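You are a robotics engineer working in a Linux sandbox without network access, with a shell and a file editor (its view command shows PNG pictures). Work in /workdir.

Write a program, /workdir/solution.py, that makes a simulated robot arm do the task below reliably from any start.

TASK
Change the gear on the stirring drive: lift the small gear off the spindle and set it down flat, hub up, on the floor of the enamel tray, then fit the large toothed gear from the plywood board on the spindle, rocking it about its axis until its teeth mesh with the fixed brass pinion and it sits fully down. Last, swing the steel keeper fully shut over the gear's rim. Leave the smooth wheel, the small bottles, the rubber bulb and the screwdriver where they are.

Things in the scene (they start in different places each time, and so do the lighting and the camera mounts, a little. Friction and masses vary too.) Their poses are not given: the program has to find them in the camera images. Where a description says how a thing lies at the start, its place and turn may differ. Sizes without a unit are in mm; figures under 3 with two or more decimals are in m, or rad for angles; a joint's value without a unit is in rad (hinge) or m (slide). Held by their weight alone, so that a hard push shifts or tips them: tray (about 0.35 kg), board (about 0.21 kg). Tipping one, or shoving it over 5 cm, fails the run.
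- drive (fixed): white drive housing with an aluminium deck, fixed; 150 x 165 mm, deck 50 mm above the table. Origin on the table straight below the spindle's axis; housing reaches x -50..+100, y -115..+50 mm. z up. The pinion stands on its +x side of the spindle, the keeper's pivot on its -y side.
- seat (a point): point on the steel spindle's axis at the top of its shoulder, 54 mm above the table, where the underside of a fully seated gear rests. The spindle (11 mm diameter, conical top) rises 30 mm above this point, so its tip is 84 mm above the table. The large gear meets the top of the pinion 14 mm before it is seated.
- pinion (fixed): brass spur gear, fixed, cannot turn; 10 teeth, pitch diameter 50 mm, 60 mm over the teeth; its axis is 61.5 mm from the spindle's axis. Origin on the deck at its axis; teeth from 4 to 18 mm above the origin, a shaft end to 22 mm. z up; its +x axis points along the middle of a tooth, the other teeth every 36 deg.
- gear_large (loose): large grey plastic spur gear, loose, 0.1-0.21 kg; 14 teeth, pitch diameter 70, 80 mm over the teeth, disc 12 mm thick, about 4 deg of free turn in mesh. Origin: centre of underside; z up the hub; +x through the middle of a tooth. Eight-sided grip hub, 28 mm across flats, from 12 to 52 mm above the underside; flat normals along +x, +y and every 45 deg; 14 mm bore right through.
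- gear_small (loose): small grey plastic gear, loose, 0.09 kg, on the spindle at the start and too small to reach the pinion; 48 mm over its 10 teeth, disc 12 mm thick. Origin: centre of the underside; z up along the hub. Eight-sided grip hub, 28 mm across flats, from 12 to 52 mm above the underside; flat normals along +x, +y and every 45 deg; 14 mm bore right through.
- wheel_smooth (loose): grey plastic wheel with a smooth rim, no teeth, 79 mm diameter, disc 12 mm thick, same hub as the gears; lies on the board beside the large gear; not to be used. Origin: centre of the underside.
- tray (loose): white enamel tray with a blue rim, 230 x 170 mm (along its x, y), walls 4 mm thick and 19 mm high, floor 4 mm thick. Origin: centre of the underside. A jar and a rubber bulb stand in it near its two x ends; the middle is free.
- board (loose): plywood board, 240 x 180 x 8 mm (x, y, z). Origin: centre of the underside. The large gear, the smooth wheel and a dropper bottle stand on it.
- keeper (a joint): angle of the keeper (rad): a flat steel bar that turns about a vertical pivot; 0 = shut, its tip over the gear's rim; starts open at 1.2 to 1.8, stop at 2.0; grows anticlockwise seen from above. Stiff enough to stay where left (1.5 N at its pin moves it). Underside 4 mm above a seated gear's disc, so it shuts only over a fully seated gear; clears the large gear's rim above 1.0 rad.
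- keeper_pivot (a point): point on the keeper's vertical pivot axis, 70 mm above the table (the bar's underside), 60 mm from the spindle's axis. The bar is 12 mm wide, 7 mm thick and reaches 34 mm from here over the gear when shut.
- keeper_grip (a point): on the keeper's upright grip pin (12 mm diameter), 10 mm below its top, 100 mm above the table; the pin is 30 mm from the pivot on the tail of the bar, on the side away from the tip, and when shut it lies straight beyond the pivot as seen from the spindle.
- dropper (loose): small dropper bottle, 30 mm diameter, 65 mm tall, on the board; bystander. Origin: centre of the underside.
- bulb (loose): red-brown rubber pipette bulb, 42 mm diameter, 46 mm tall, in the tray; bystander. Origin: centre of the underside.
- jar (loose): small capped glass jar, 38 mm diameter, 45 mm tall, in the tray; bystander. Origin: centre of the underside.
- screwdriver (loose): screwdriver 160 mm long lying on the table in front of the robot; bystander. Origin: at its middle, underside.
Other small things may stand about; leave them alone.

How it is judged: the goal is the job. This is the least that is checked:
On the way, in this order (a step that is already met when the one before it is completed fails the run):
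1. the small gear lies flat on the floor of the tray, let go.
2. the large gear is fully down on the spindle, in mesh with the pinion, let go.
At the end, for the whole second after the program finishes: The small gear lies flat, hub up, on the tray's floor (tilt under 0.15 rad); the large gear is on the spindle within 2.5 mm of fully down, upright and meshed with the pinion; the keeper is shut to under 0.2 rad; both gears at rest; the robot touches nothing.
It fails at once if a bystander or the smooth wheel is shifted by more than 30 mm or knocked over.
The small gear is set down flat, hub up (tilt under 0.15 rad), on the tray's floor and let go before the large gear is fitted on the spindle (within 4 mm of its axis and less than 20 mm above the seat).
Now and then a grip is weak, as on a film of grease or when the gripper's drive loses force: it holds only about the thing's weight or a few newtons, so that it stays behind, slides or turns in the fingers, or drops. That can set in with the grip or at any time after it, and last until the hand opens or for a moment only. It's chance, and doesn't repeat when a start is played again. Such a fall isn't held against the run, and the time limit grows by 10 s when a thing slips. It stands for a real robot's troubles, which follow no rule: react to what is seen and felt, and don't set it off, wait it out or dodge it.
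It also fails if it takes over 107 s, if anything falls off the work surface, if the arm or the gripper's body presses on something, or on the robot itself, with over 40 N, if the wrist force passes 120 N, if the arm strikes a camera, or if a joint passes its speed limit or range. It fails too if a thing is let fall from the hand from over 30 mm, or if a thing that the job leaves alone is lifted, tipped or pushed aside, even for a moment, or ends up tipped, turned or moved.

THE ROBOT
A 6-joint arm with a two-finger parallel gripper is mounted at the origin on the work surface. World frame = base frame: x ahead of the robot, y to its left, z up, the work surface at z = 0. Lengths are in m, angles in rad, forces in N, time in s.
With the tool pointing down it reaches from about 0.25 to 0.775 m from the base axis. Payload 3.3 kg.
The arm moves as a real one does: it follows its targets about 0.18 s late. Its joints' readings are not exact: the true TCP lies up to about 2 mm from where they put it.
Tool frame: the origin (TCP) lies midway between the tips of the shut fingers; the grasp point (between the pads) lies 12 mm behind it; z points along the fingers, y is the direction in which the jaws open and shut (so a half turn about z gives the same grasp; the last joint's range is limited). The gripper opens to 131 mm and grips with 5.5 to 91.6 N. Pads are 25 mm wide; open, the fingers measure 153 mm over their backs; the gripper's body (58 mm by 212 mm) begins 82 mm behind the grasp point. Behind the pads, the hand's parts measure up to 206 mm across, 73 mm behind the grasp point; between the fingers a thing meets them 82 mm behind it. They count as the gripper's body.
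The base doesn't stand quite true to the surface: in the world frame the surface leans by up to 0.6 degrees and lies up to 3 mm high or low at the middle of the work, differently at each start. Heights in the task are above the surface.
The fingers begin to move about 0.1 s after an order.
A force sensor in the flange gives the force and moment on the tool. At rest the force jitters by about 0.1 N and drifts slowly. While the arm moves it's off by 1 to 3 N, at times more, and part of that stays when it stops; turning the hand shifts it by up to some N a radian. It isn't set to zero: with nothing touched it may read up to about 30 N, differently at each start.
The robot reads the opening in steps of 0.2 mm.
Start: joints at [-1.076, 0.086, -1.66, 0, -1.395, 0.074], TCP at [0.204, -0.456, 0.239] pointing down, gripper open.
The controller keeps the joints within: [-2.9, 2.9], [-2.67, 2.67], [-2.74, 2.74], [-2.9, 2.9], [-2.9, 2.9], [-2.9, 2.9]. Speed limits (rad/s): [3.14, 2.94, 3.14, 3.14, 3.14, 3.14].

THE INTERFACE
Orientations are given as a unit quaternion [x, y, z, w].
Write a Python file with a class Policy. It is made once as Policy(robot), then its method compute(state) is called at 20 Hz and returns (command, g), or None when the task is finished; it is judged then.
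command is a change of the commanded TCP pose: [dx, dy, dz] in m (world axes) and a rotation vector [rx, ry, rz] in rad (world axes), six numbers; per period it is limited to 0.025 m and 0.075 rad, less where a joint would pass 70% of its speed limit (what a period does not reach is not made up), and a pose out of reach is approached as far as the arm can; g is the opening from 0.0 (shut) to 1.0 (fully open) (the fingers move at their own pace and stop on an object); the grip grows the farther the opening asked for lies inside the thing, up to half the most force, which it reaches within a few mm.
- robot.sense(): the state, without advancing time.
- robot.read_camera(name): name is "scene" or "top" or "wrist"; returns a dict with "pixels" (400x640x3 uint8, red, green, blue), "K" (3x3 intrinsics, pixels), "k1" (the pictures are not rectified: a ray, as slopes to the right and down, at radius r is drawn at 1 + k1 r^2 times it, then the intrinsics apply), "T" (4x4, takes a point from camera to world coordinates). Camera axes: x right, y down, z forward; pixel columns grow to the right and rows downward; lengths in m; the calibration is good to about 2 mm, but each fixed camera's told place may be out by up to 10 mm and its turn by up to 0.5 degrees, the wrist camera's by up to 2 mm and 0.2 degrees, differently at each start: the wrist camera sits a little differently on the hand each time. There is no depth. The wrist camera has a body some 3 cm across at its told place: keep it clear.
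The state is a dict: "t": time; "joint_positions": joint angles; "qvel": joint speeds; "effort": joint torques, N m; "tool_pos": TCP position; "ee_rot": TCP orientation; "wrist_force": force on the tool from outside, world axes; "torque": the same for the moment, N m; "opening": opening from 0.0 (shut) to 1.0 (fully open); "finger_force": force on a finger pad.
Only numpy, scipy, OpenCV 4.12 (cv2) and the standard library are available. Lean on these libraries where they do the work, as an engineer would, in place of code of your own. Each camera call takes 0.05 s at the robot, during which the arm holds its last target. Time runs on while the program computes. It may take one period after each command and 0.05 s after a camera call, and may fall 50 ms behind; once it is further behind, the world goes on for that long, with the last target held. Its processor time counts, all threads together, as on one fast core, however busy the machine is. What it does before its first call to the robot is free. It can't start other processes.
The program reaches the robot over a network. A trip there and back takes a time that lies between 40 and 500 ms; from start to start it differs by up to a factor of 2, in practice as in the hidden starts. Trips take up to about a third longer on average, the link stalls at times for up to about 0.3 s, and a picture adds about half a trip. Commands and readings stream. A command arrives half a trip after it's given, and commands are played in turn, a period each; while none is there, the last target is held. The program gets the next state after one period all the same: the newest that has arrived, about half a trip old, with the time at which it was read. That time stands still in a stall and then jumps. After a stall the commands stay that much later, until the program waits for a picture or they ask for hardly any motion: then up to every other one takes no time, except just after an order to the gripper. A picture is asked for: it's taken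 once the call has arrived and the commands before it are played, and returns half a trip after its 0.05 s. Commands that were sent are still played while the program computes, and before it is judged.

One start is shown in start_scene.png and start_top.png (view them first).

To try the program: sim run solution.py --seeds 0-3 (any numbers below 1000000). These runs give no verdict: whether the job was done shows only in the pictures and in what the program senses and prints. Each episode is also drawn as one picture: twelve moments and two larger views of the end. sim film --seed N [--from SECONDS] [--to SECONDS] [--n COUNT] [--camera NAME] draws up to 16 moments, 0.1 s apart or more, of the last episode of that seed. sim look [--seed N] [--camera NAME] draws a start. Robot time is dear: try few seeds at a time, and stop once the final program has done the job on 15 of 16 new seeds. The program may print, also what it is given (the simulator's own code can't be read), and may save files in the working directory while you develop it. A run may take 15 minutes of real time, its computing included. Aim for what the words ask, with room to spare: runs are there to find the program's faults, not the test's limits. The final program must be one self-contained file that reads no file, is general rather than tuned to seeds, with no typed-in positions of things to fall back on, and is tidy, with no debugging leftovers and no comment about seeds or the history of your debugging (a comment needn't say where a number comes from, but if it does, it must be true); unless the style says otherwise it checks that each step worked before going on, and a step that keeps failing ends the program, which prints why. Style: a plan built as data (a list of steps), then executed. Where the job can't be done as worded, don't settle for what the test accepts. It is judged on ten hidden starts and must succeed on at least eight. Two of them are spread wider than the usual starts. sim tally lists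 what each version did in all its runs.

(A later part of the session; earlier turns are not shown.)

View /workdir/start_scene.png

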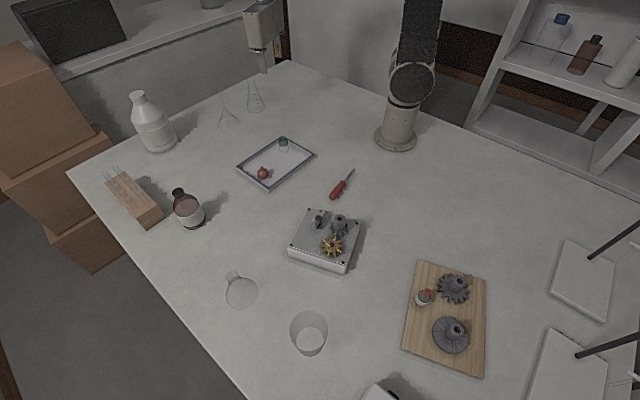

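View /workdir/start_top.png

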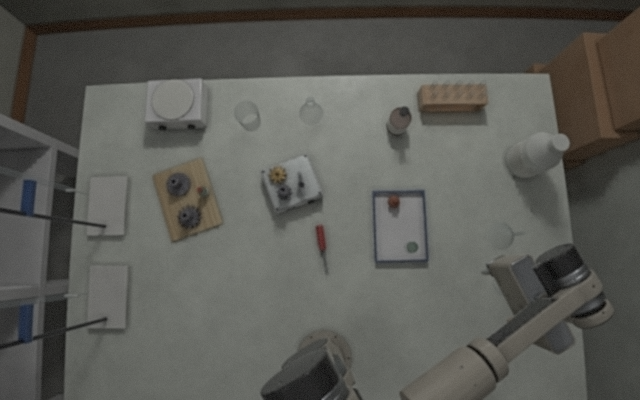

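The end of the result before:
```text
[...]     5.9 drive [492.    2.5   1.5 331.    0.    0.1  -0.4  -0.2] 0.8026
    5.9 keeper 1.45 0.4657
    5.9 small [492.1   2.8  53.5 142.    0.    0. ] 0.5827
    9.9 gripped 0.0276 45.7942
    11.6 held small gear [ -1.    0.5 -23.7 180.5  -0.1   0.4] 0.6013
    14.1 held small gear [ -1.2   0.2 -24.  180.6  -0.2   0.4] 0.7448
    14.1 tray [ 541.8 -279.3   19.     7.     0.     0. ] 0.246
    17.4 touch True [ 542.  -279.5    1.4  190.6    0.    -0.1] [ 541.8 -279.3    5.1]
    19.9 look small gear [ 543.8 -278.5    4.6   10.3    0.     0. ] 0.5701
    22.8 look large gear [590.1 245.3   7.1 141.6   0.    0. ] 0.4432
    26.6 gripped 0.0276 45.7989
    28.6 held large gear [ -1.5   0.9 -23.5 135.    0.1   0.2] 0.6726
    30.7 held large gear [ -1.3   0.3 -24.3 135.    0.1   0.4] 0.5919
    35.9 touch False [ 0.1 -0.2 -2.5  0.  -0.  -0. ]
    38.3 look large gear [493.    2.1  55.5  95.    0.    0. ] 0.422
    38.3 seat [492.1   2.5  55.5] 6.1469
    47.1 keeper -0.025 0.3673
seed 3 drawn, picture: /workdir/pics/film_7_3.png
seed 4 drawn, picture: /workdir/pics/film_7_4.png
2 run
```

View /workdir/pics/film_7_4.png

```bash
cd /workdir; python3 -c "import matplotlib" ; cat > dev/plot.py <<'E'
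import sys,pickle,cv2,numpy as np
class Gear: pass
L=pickle.load(open(sys.argv[1],'rb')); np.set_printoptions(precision=1,suppress=True,linewidth=200)
a,b=map(float,sys.argv[2:4]); k=int(sys.argv[4]) if len(sys.argv)>4 else 1
S=[s for s in L['st'] if a<=s[0]['t']<=b]; f0=S[0][0]['wrist_force']; m0=S[0][0]['torque']
for s,t,j in S[::k]: print('%.2f'%s['t'],s['tool_pos']*1e3,(t[:3]-s['tool_pos'])*1e3,'%.1f'%(t[3]*57.3),'F',s['wrist_force']-f0,'M',(s['torque']-m0)*100,'%.1f %.1f'%(s['opening']*131,s['finger_force']))
E
python3 dev/plot.py data/a_c623.pkl 9 10.6 2; echo; python3 dev/plot.py data/a_c623.pkl 16.6 18.3; echo;  python3 dev/plot.py data/a_c623.pkl 32 37 2; echo; python3 dev/plot.py data/a_c623.pkl 40.5 45.5 2
python3 -c "
import cv2,numpy as np,pickle
im=[]
for f in ['a_c623','a_20b3']:
    L=pickle.load(open(f'data/{f}.pkl','rb'))
    im+=[cv2.resize(x['pixels'][60:290,205:435,::-1],None,fx=2,fy=2,interpolation=cv2.INTER_CUBIC) for x in L['shots'][3:]]
cv2.imwrite('m.png',np.vstack([np.hstack(im[i:i+4]) for i in (0,4,8,12)]))"
```

View /workdir/m.png

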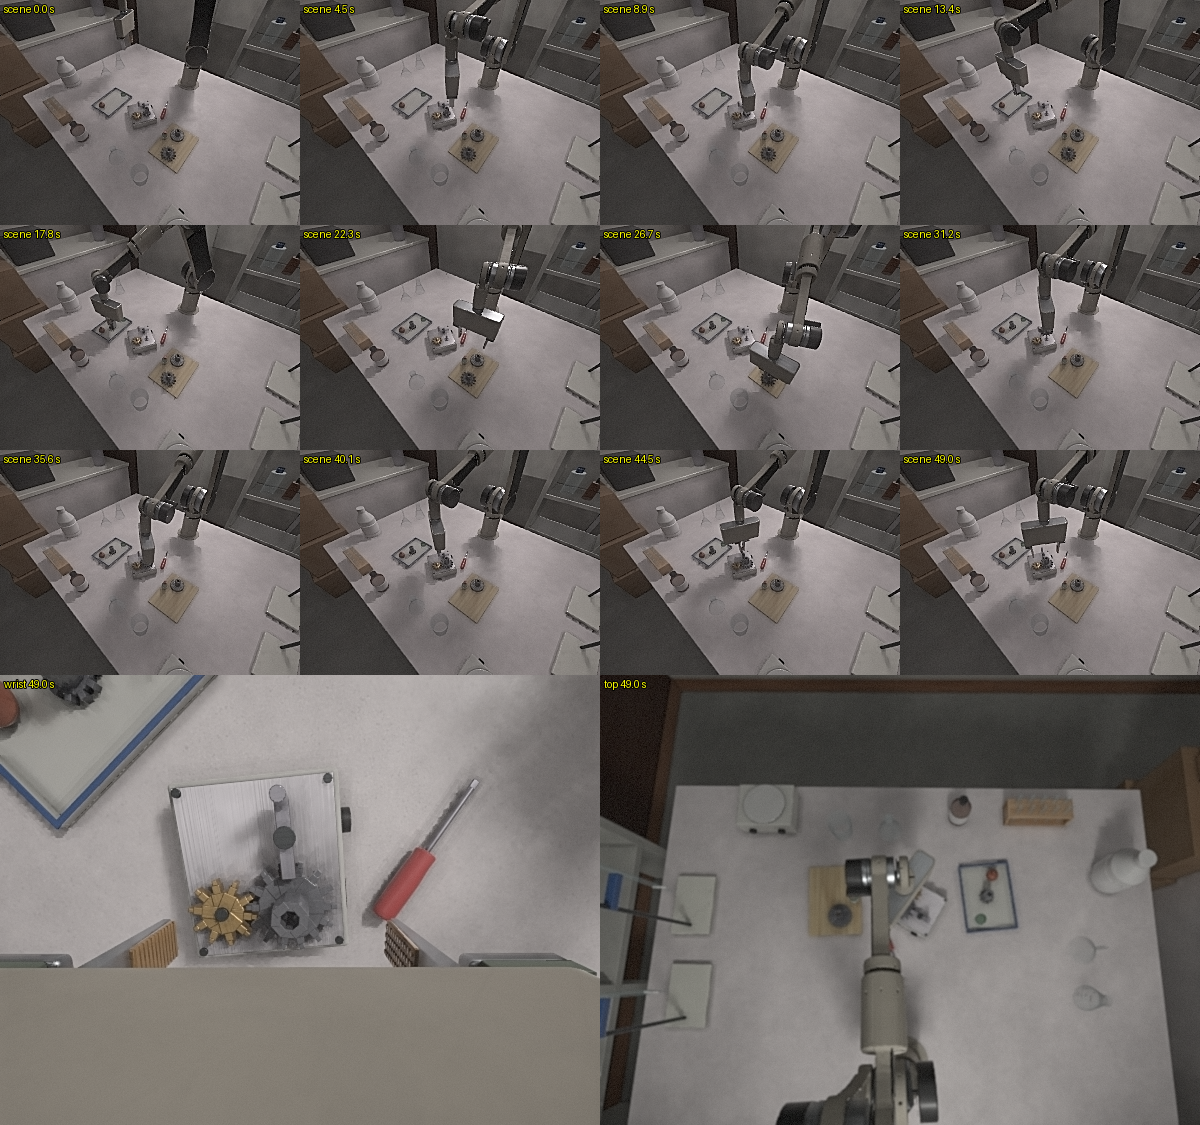

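```text
9.01 [492.3   2.8  89.2] [ -0.2   0.  -14.7] -38.0 F [0. 0. 0.] M [0. 0. 0.] 48.0 0.0
9.12 [492.1   2.8  82.6] [-0.   0.  -8.1] -38.0 F [ 0.7 -0.2  1.2] M [ 0.2 -0.8  0.7] 48.0 0.0
9.19 [492.    2.8  79.1] [ 0.1  0.1 -4.6] -38.0 F [-0.3  0.2  0.2] M [-0.1 -0.2  0.3] 48.0 0.0
9.32 [492.    2.8  75.8] [ 0.1  0.  -1.3] -38.0 F [ 0.1 -0.2 -0.2] M [-2.5  0.3  2.4] 48.0 0.0
9.41 [492.1   2.8  75.2] [-0.   0.  -0.8] -38.0 F [0.  0.1 0.5] M [-2.2  0.3  1.9] 48.0 0.0
9.50 [492.3   2.8  75.2] [-0.2  0.  -0.7] -38.0 F [ 0.2 -0.4  0.7] M [-2.  -0.6  1.8] 48.0 0.0
9.60 [492.3   2.8  75.2] [-0.2  0.  -0.7] -38.0 F [ 0.2 -0.3  0.7] M [-3.  -0.3  1.5] 48.0 0.0
9.71 [492.3   2.7  75.1] [-0.2  0.1 -0.6] -38.0 F [ 0.5 -0.6  0.7] M [-2.7 -1.3  2.4] 35.3 0.0
9.82 [492.3   2.7  75.1] [-0.2  0.2 -0.6] -38.0 F [ 0.6 -0.6  1. ] M [-3.9  0.4  2.2] 27.6 45.8
9.92 [492.3   2.7  75.1] [-0.2  0.2 -0.6] -38.0 F [ 0.6 -0.5  0.7] M [-4.2 -0.2  1.7] 27.6 45.8
10.02 [492.3   2.7  75.1] [-0.2  0.2  0.6] -38.0 F [ 0.6 -0.5  0.7] M [-3.2 -0.5  1.8] 27.6 45.8
10.12 [492.3   2.7  75.1] [-0.2  0.2  4. ] -38.0 F [ 0.4 -0.1  5.8] M [2.8 7.6 1.4] 27.6 45.8
10.20 [492.3   2.7  75.1] [-0.2  0.2  9.1] -38.0 F [0.2 0.1 5.9] M [2.9 7.  0.7] 27.6 45.8
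10.29 [492.4   2.7  75.1] [-0.2  0.2 15.3] -38.0 F [0. 0. 6.] M [2.6 7.9 1.5] 27.6 45.8
10.39 [492.3   2.7  75.1] [-0.2  0.2 21.7] -38.0 F [ 0.8 -0.1  5.7] M [ 3.2 -0.3  1.9] 27.6 45.8
10.49 [489.9   2.4  76. ] [ 2.2  0.4 26.6] -38.0 F [ 1.1 -0.6 -3.4] M [ -1.8 -78.4   2.5] 27.6 45.8

16.62 [ 542.9 -279.7   33.9] [-0.   0.2 -5.2] 10.0 F [0. 0. 0.] M [0. 0. 0.] 27.6 45.8
16.65 [ 542.9 -279.7   33.5] [-0.   0.2 -5.4] 10.0 F [-0.1  0.3 -0. ] M [ 0.2  0.5 -0.4] 27.6 45.8
16.70 [ 542.9 -279.7   32.9] [-0.   0.2 -5.4] 10.0 F [-0.  -0.2  0.6] M [-1.8  0.6  0.3] 27.6 45.8
16.79 [ 542.9 -279.7   31.8] [-0.1  0.2 -4.9] 10.0 F [-0.7 -0.3  0.3] M [-2.6  0.5  0. ] 27.6 45.8
16.84 [ 542.9 -279.7   31.3] [-0.1  0.2 -4.9] 10.0 F [-1.1 -0.2  0.4] M [-1.7  1.1 -0.3] 27.6 45.8
16.88 [ 542.9 -279.7   30.8] [-0.1  0.2 -5. ] 10.0 F [-1.3 -0.1  0.2] M [-2.2  2.2 -0.2] 27.6 45.8
16.93 [ 542.9 -279.7   30.1] [-0.1  0.2 -5. ] 10.0 F [-0.8 -0.4  0.8] M [-2.9  2.8  0.2] 27.6 45.8
16.97 [ 542.9 -279.7   29.8] [-0.1  0.2 -5.3] 10.0 F [-1.3 -0.3  0.7] M [-2.3  2.7 -0.5] 27.6 45.8
17.03 [ 542.9 -279.7   29. ] [-0.   0.2 -5.1] 10.0 F [-0.3  0.   0.8] M [-0.8  1.7 -0.5] 27.6 45.8
17.08 [ 542.9 -279.7   28.4] [-0.1  0.2 -5. ] 10.0 F [-0.7  0.7  0.7] M [ 0.5  1.4 -1.5] 27.6 45.8
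17.14 [ 542.9 -279.7   27.7] [-0.1  0.2 -5. ] 10.0 F [-1.2  0.1  0.7] M [-1.7  2.3 -0.4] 27.6 45.8
17.19 [ 542.9 -279.7   27.1] [-0.1  0.2 -5. ] 10.0 F [-0.9 -0.4  0.7] M [-2.4  2.4 -1. ] 27.6 45.8
17.24 [ 542.9 -279.7   26.5] [-0.1  0.2 -4.9] 10.0 F [-0.1 -0.6  0.4] M [-3.  -0.1  0.7] 27.6 45.8
17.29 [ 543.  -279.6   25.9] [-0.1  0.1 -5. ] 10.0 F [-0.9 -0.   0.9] M [-1.   1.9  0.6] 27.6 45.8
17.34 [ 543.1 -279.6   25.4] [-0.2  0.2 -5.1] 10.0 F [-0.8  2.4 10.2] M [45.2 14.6 -1.3] 27.6 45.8
17.38 [ 543.1 -279.6   25.4] [-0.2  0.1  0.1] 10.0 F [-1.5  3.8 16.7] M [76.5 29.4 -1.6] 27.6 45.8
17.43 [ 543.1 -279.6   25.4] [-0.2  0.1  0. ] 10.0 F [-3.   4.4 17.7] M [95.6 62.3 -0.9] 27.6 45.8
17.49 [ 543.2 -279.7   25.4] [-0.3  0.2  0.1] 10.0 F [-4.1  4.1 22.9] M [ 87.8 100.8   1. ] 27.6 45.8
17.54 [ 543.2 -279.7   25.3] [-0.3  0.2  0.1] 10.0 F [-5.3  4.9 29.4] M [106.  116.5   1. ] 27.6 45.8
17.59 [ 543.2 -279.7   25.3] [-0.3  0.2  0.1] 10.0 F [-7.   6.2 34. ] M [132.  153.4   1.1] 27.6 45.8
17.64 [ 543.2 -279.7   25.3] [-0.3  0.2  0.1] 10.0 F [-7.3  6.2 35.1] M [134.8 157.    0.9] 27.6 45.8
17.67 [ 543.2 -279.7   25.3] [-0.3  0.2  0.1] 10.0 F [-6.9  6.5 35.2] M [135.  156.6   0.4] 27.6 45.8
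17.74 [ 543.2 -279.7   24.8] [-0.3  0.3  0.6] 10.0 F [ 1.1 -0.5  0.6] M [-5.3 -8.9  0.3] 31.4 0.0
17.79 [ 543.2 -279.7   24.8] [-0.3  0.2  0.6] 10.0 F [0.1 0.3 1.5] M [-0.7 -2.3 -0.5] 40.2 0.0
17.82 [ 543.1 -279.7   24.7] [-0.3  0.2  0.7] 10.0 F [-0.7  0.4  0.7] M [0.4 4.9 0.1] 44.1 0.0
17.86 [ 543.2 -279.7   24.8] [-0.3  0.3  0.6] 10.0 F [-0.2  0.1  2. ] M [-1.6 -3.  -0.4] 46.1 0.0
17.92 [ 543.2 -279.7   24.8] [-0.3  0.3  0.7] 10.0 F [-0.3  0.3  1.5] M [-0.3  0.1  0.4] 47.4 0.0
17.99 [ 543.2 -279.7   24.8] [-0.3  0.2  1.4] 10.0 F [-0.2  0.4  1.2] M [-0.2  0.4  0.7] 48.0 0.0
18.04 [ 543.2 -279.7   24.8] [-0.3  0.2  3.6] 10.0 F [-0.4  0.   1.3] M [-0.7  0.7 -0.4] 48.0 0.0
18.08 [ 543.1 -279.7   24.8] [-0.3  0.2  7.2] 10.0 F [-0.5  0.3  1.3] M [ 0.   0.9 -0.3] 48.0 0.0
18.13 [ 543.1 -279.7   24.8] [-0.3  0.2 12.1] 10.0 F [-0.5  0.1  1.3] M [-0.2  0.9  0.2] 48.0 0.0
18.18 [ 543.1 -279.7   24.8] [-0.3  0.2 18.2] 10.0 F [-0.7 -0.1  1.5] M [-0.2  0.5 -0.6] 48.0 0.0
18.23 [ 543.2 -279.7   24.8] [-0.3  0.2 25.3] 10.0 F [-0.4  0.3  1.4] M [-1.5  0.4 -0.3] 48.0 0.0
18.27 [ 543.1 -279.7   24.8] [-0.3  0.2 33.3] 10.0 F [-0.2 -0.1  1.2] M [-2.4 -3.3 -0.2] 48.0 0.0

32.02 [493.    0.5 116.5] [-0.2  1.  -0.7] -39.9 F [0. 0. 0.] M [0. 0. 0.] 27.6 45.8
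32.11 [493.1   0.9 116.5] [-0.2  0.6 -0.7] -39.9 F [-1.3 -0.8 -0.6] M [-2.3  2.   1. ] 27.6 45.8
32.22 [493.1   1.2 116.5] [-0.2  0.4 -1.9] -39.9 F [-1.  -0.5 -0.6] M [-1.1  1.6  0.4] 27.6 45.8
32.30 [493.1   1.2 116.5] [-0.2  0.3 -3.1] -39.9 F [-0.8 -0.5 -1.1] M [-1.6  1.1 -0.1] 27.6 45.8
32.42 [493.3   1.3 116.5] [-0.4  0.2 -4.3] -39.9 F [-0.8 -0.3 -0.9] M [-0.7 -2.4  0.1] 27.6 45.8
32.48 [493.3   1.3 115.9] [-0.4  0.2 -4.9] -39.9 F [-0.8  0.1 -1.3] M [-0.6  0.2  0.2] 27.6 45.8
32.62 [492.9   1.3 114.2] [-0.1  0.2 -4.4] -39.9 F [-0.4  0.1 -0.5] M [ 0.4 -1.5 -0.1] 27.6 45.8
32.68 [492.9   1.3 113.4] [-0.   0.2 -4.8] -39.9 F [-0.2  0.3 -0.5] M [ 1.6  0.4 -0.1] 27.6 45.8
32.80 [492.9   1.3 112. ] [-0.1  0.2 -4.6] -39.9 F [-0.4  0.5 -0. ] M [ 0.5  0.5 -0.3] 27.6 45.8
32.92 [492.9   1.3 110.6] [-0.1  0.2 -4.4] -39.9 F [-0.7 -0.6 -0.3] M [-1.2  0.1  0.4] 27.6 45.8
33.02 [492.9   1.4 109.4] [-0.1  0.2 -4.4] -39.9 F [-0.4 -0.2 -0.7] M [-0.5 -0.8  0.5] 27.6 45.8
33.10 [492.9   1.3 108.4] [-0.   0.2 -4.6] -39.9 F [-0.9 -0.3 -0.3] M [-0.9  0.5  0.6] 27.6 45.8
33.20 [492.9   1.3 107.3] [-0.1  0.2 -4.7] -39.9 F [-0.1  0.2 -0.4] M [ 0.6 -0.6  0.1] 27.6 45.8
33.32 [492.9   1.3 105.9] [-0.   0.2 -4.5] -39.9 F [ 0.4  0.1 -0.2] M [ 0.  -1.4  0.1] 27.6 45.8
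33.40 [492.9   1.4 104.9] [-0.   0.2 -4.7] -39.9 F [ 0.1  0.3 -1.3] M [ 1.2 -3.2 -1. ] 27.6 45.8
33.52 [493.    1.3 103.6] [-0.1  0.2 -4.6] -39.9 F [-0.1  0.3 -0.4] M [-0.  -2.5  0.8] 27.6 45.8
33.58 [492.9   1.3 102.7] [-0.1  0.2 -4.9] -39.9 F [-0.1 -0.3 -0.6] M [-0.8 -2.3  0.3] 27.6 45.8
33.67 [492.9   1.3 101.6] [-0.   0.2 -5. ] -39.9 F [ 0.4 -0.2 -0.8] M [-2.2 -2.3  1.3] 27.6 45.8
33.78 [492.9   1.4 100.4] [-0.1  0.2 -5. ] -39.9 F [ 0.5 -0.1  0.4] M [-1.2 -2.1  0.5] 27.6 45.8
33.84 [492.9   1.4  99.7] [-0.1  0.2 -5.5] -39.9 F [ 0.4  0.3 -0.3] M [ 0.2 -2.   0.3] 27.6 45.8
33.84 [492.9   1.4  99.7] [-0.1  0.2 -6.7] -39.9 F [ 0.4  0.3 -0.3] M [ 0.2 -2.   0.3] 27.6 45.8
34.11 [492.9   1.4  96.5] [-0.   0.2 -4.7] -39.9 F [ 0.3  0.3 -1.2] M [ 0.7 -2.  -0.2] 27.6 45.8
34.20 [492.8   1.3  95.9] [ 0.   0.3 -5.3] -39.9 F [-0.  -0.1 -0.3] M [-0.7 -1.1  0.1] 27.6 45.8
34.31 [493.    1.3  95.6] [-0.2  0.3 -6.2] -39.9 F [ 0.2  0.  -0.4] M [-0.5 -1.1  0. ] 27.6 45.8
34.42 [493.1   1.3  94.6] [-0.2  0.3 -6.4] -39.9 F [-0.4  0.2 -0.6] M [ 2.1 -0.8 -0.1] 27.6 45.8
34.51 [492.9   1.3  93.5] [-0.1  0.3 -6.5] -39.9 F [-0.3 -0.3 -0.6] M [-0.4 -0.5  0.1] 27.6 45.8
34.59 [492.9   1.3  92.4] [-0.1  0.3 -6.6] -39.9 F [ 0.1 -0.5 -0.3] M [-1.8 -1.5 -0.1] 27.6 45.8
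34.72 [492.9   1.3  90.9] [-0.1  0.3 -6.3] -39.9 F [-0.5 -0.1 -0.3] M [-0.3 -0.8 -0.2] 27.6 45.8
34.82 [492.9   1.3  89.8] [-0.1  0.3 -6.4] -39.9 F [-0.5  0.7 -1.6] M [ 1.3 -2.  -0.8] 27.6 45.8
34.88 [492.9   1.3  89. ] [-0.1  0.3 -6.8] -39.9 F [ 0.2 -0.1 -0.7] M [-0.2 -2.4  0.2] 27.6 45.8
35.00 [492.9   1.3  87.6] [-0.1  0.3 -6.6] -39.9 F [ 0.5  0.1 -0.6] M [-0.1 -2.8  0.5] 27.6 45.8
35.12 [492.9   1.3  86.1] [-0.1  0.3 -6.3] -39.9 F [ 0.1  0.3 -0.2] M [ 0.4 -1.7 -0.2] 27.6 45.8
35.22 [492.9   1.3  85. ] [-0.1  0.3 -6.4] -39.9 F [-0.1  0.1 -0.4] M [-0.6 -0.9  0.6] 27.6 45.8
35.31 [492.9   1.3  83.9] [-0.1  0.3 -6.5] -39.9 F [ 0.  -0.5 -0.6] M [-0.6 -1.7  1. ] 27.6 45.8
35.42 [492.9   1.3  82.6] [-0.1  0.3 -6.4] -39.9 F [-0.4 -0.  -0.9] M [-1.1 -1.6  0.1] 27.6 45.8
35.48 [492.9   1.3  81.9] [-0.1  0.3 -6.9] -39.9 F [-0.4  0.3 -1.1] M [ 0.9 -1.1 -0.2] 27.6 45.8
35.62 [492.9   1.3  80.1] [-0.1  0.2 -6.3] -39.9 F [-0.   0.1 -0.6] M [-0.3 -1.   0.8] 27.6 45.8
35.70 [492.9   1.3  79.2] [-0.1  0.2 -6.6] -39.9 F [-0.3  0.5 -0.8] M [ 1.6 -0.7 -0.4] 27.6 45.8
35.81 [492.9   1.3  77.9] [-0.1  0.2 -6.5] -39.9 F [ 0.   0.5 -1. ] M [ 1.2 -1.4 -0.6] 27.6 45.8
35.91 [492.9   1.3  76.7] [-0.1  0.2 -5.9] -39.9 F [-0.1  0.2 -0.3] M [ 1.5 -0.2 -0.6] 27.6 45.8
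35.98 [492.9   1.3  75.8] [-0.1  0.2 -5. ] -39.9 F [-0.2  0.4  3.4] M [-0.7 -7.3 -0.2] 27.6 45.8
36.12 [493.1   1.2  75.7] [-0.2  0.3 -4.9] -39.9 F [-4.8  0.9 21.2] M [ -2.1 125.7  -1.9] 27.6 45.8
36.21 [493.2   1.2  75.6] [-0.3  0.3 -4.8] -39.9 F [-8.3  2.2 36.1] M [ 26.8 205.   -2.7] 27.6 45.8
36.30 [493.4   1.2  75.5] [-0.5  0.3 -4.7] -39.9 F [-1.9 -0.3 16. ] M [-21.7  53.8  -1.8] 27.9 5.0
36.42 [493.7   1.3  72.2] [-0.8  0.3 -1.4] -39.9 F [ 0.  -0.1  1.3] M [-0.4 -2.   0.7] 44.1 0.0
36.51 [492.9   1.2  71. ] [-0.   0.3 -0.2] -39.9 F [0.2 0.  0.3] M [-0.7 -1.5  0.4] 47.4 0.0
36.61 [492.8   1.2  71. ] [0.  0.3 4.1] -39.9 F [ 0.  -0.1  0.6] M [-0.4 -2.8  0.8] 48.0 0.0
36.72 [492.8   1.2  71. ] [ 0.   0.4 15.9] -39.9 F [-0.   0.2  0.6] M [-0.1 -2.3 -0.1] 48.0 0.0
36.82 [492.9   1.2  71. ] [ 0.   0.3 32.5] -39.9 F [-0.1  0.1  0.6] M [ 0.4 -2.6  0.3] 48.0 0.0
36.89 [492.8   1.2  71. ] [ 0.   0.4 50.1] -39.9 F [0.1 0.1 0.7] M [-0.5 -2.7 -0.3] 48.0 0.0
37.00 [492.6   1.2  71.1] [ 0.3  0.4 64.6] -39.9 F [ 1.  -0.3 -0.4] M [ 0.4 -9.9  0.7] 48.0 0.0

40.50 [487.5 -67.8 122. ] [ -0.2   0.1 -13.8] -35.9 F [0. 0. 0.] M [0. 0. 0.] 32.0 0.0
40.61 [487.7 -67.8 121.2] [ -0.4   0.2 -20.1] -35.9 F [0.4 0.7 0.9] M [ 1.1 -1.   0.3] 32.0 0.0
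40.71 [487.9 -67.8 117.9] [ -0.5   0.2 -22.7] -35.9 F [0.2 0.6 0.3] M [ 0.7 -0.5 -0.1] 32.0 0.0
40.79 [487.7 -67.8 113.1] [ -0.4   0.2 -21.3] -35.9 F [-0.3  0.4  0.5] M [ 0.5 -0.9 -0.4] 32.0 0.0
40.91 [487.3 -67.8 104.9] [  0.    0.2 -13.5] -35.9 F [ 1.   1.1 -0.7] M [ 2.9 -3.2 -0.4] 32.0 0.0
40.99 [487.1 -67.8  99.4] [ 0.3  0.1 -8. ] -35.9 F [-0.4  0.9  0.2] M [ 2.6  0.9 -0.1] 32.0 0.0
41.09 [486.9 -67.8  94.5] [ 0.5  0.2 -3.1] -35.9 F [-1.1  1.6 -0.7] M [ 3.   0.6 -0.2] 32.0 0.0
41.20 [487.1 -67.8  92.3] [ 0.3  0.2 -0.9] -35.9 F [-0.6  0.7 -0.2] M [ 1.   0.2 -0.5] 32.0 0.0
41.30 [487.4 -67.8  92.1] [-0.   0.2 -0.6] -35.9 F [ 0.1  1.  -0.2] M [ 1.2 -1.8 -0.2] 32.0 0.0
41.40 [487.6 -67.8  92.1] [-0.2  0.2 -0.6] -35.9 F [ 0.1  0.7 -0.1] M [ 1.4 -1.6  0.4] 32.0 0.0
41.50 [487.6 -67.8  92.1] [-0.3  0.2 -0.6] -35.9 F [ 0.2  0.6 -0.6] M [ 1.8 -1.9  0.2] 32.0 0.0
41.60 [487.6 -67.8  92. ] [-0.3  0.2 -0.6] -35.9 F [ 0.2  0.6 -0.3] M [ 0.9 -1.2  0.1] 25.5 0.0
41.68 [487.6 -67.8  92. ] [-0.2  0.2 -0.6] -35.9 F [0.1 0.6 0.1] M [-0.2 -1.9  0.5] 15.8 0.0
41.79 [487.4 -67.8  91.9] [ 0.   0.2 -0.4] -35.9 F [ 0.6  0.4 -0.5] M [-0.1 -2.3  0.1] 13.8 0.0
41.91 [487.3 -67.8  91.8] [ 0.   0.2 -0.4] -35.9 F [ 0.6  0.4 -0.1] M [ 0.8 -3.9 -0. ] 13.6 0.0
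42.01 [487.3 -67.8  91.8] [-0.7 -0.8 -0.4] -38.2 F [ 0.7  0.5 -0.1] M [ 1.2 -3.6 -0.1] 13.4 0.0
42.08 [487.3 -67.8  91.8] [-2.3 -2.6 -0.4] -42.8 F [ 0.9  0.6 -0.1] M [ 1.4 -3.   0.2] 13.4 0.0
42.18 [487.4 -67.8  91.8] [-4.  -4.3 -0.4] -47.4 F [ 0.8  0.6 -0.3] M [ 2.6 -3.2  2. ] 13.4 0.0
42.31 [486.5 -68.8  91.2] [-4.9 -4.9  0.2] -52.0 F [1.  2.5 2.3] M [ 28.5 -18.3   1.2] 13.6 0.7
42.39 [485.6 -69.8  90.4] [-6.  -5.3  1. ] -56.6 F [0.5 3.1 1.2] M [ 26.1 -29.2   1.7] 13.6 0.8
42.51 [483.5 -71.6  89.2] [-6.  -4.7  2.2] -61.2 F [1.6 2.  1.5] M [ 18.8 -37.5   3.4] 13.6 0.9
42.58 [482.2 -72.7  89.1] [-6.7 -4.7  2.4] -65.7 F [1.4 0.5 1.9] M [ 13.8 -38.    4. ] 13.6 0.9
42.71 [479.8 -74.6  89.1] [-6.6 -3.7  2.4] -70.3 F [2.2 1.5 1. ] M [  9.2 -42.8   5. ] 13.6 0.9
42.81 [477.8 -75.9  89.1] [-6.9 -3.1  2.4] -74.9 F [2.  1.5 1.4] M [  5.8 -42.    6. ] 13.6 0.9
42.91 [475.7 -77.   89.1] [-7.2 -2.5  2.4] -79.5 F [1.4 2.2 0.6] M [ -0.1 -41.9   7.7] 13.6 0.9
43.01 [473.5 -77.9  89.1] [-7.4 -1.9  2.3] -84.1 F [1.9 1.  0.1] M [ -2.5 -43.2   9.2] 13.6 0.9
43.09 [471.6 -78.6  89.1] [-7.8 -1.4  2.3] -88.7 F [2.2 2.4 0.6] M [ -5.  -43.4   9.2] 13.6 0.9
43.17 [469.9 -79.1  89.1] [-8.5 -0.9  2.3] -93.2 F [0.6 2.  0.4] M [ -7.2 -38.7  10.4] 13.6 0.9
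43.30 [466.7 -79.7  89.1] [-7.7 -0.1  2.3] -97.8 F [0.6 1.1 0.5] M [ -7.  -36.1  13. ] 13.6 0.9
43.41 [464.1 -79.9  89.2] [-7.4  0.6  2.3] -102.4 F [0.5 1.3 1.5] M [ -4.4 -32.9  14.5] 13.6 0.8
43.48 [462.2 -79.9  89.2] [-7.2  1.   2.3] -105.6 F [1.5 2.1 0.1] M [ -2.1 -34.2  13.7] 13.6 0.8
43.59 [459.6 -79.8  89.2] [-5.4  1.1  2.3] -107.3 F [1.  2.5 0.6] M [  7.9 -28.6  16.1] 13.6 0.8
43.68 [457.4 -79.6  89.2] [-4.   1.2  2.3] -109.0 F [ 0.8  4.1 -0. ] M [ 25.1 -28.9  16.9] 13.6 0.7
43.81 [454.9 -79.3  89.2] [-2.4  1.2  2.3] -110.7 F [1.8 4.1 0. ] M [ 22.6 -28.1  15.9] 13.6 0.6
43.90 [453.9 -79.2  89.2] [-2.2  1.5  2.3] -112.4 F [ 1.2  3.2 -1. ] M [ 19.3 -27.9  17.7] 13.6 0.6
44.00 [452.9 -79.2  89.2] [-2.1  1.7  2.3] -114.2 F [ 1.1  4.  -0.3] M [ 18.7 -28.4  16.8] 13.6 0.6
44.10 [452.  -79.1  89.2] [-2.1  2.   2.3] -115.9 F [ 1.5  4.4 -0.6] M [ 18.1 -29.   17. ] 13.6 0.6
44.21 [451.1 -79.   89.2] [-1.9  2.4  2.3] -117.6 F [ 0.1  3.6 -0.6] M [ 15.6 -26.5  18.7] 13.6 0.6
44.31 [450.3 -78.9  89.2] [-1.9  2.7  2.3] -119.3 F [-0.2  4.4 -0.2] M [ 18.  -25.2  18.7] 13.6 0.6
44.39 [449.5 -78.8  89.2] [-1.9  3.1  2.3] -121.0 F [ 0.3  4.5 -0.4] M [ 15.8 -27.8  17.7] 13.6 0.6
44.50 [448.6 -78.8  89.2] [-1.8  3.5  2.3] -122.8 F [0.7 4.  0.1] M [ 14.9 -27.6  18.8] 13.6 0.6
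44.61 [447.7 -78.7  89.2] [-1.6  3.9  2.3] -124.5 F [1.1 3.8 0.4] M [ 13.1 -27.5  17.6] 13.6 0.6
44.71 [447.1 -78.5  89.2] [-1.   3.7  2.3] -124.5 F [ 2.8  3.8 -1.7] M [  5.6 -67.9  18.8] 13.6 1.5
44.77 [447.1 -78.3  89.3] [-1.   3.5  2.2] -124.5 F [ 4.7  2.2 -3. ] M [ -23.5 -103.8   17.3] 13.6 2.6
44.88 [447.1 -78.   89.4] [-1.   3.2  2.1] -124.5 F [ 6.8  0.6 -6. ] M [ -62.4 -154.7   18.3] 13.6 4.2
44.98 [447.1 -77.8  89.4] [-1.   3.1  2.1] -124.5 F [ 7.9  0.2 -7.6] M [ -71.7 -177.7   17.8] 13.6 4.8
45.10 [447.  -77.8  89.4] [-0.9  3.   2.1] -124.5 F [ 8.3  0.6 -7.3] M [ -72.9 -182.6   18.5] 13.6 4.9
45.19 [447.1 -77.8  89.4] [-1.   3.   2.1] -124.5 F [ 8.2  0.2 -7.5] M [ -72.  -181.6   18.5] 13.6 4.9
45.30 [446.8 -77.7  89.3] [-0.7  3.   2.2] -124.5 F [-2.6  4.3 -0.1] M [ 7.9 25.2 17.6] 15.3 0.0
45.40 [446.4 -77.3  89.2] [-0.3  2.5  2.3] -124.5 F [-0.9  3.4 -0.3] M [ 3.7  8.7 18. ] 28.8 0.0
45.48 [446.2 -76.6  89.9] [-0.1  1.8  1.6] -124.5 F [-0.4  3.6  0.3] M [ 3.5  7.2 17.4] 31.4 0.0
Traceback (most recent call last):
  File "<string>", line 1, in <module>
    import matplotlib
ModuleNotFoundError: No module named 'matplotlib'
```

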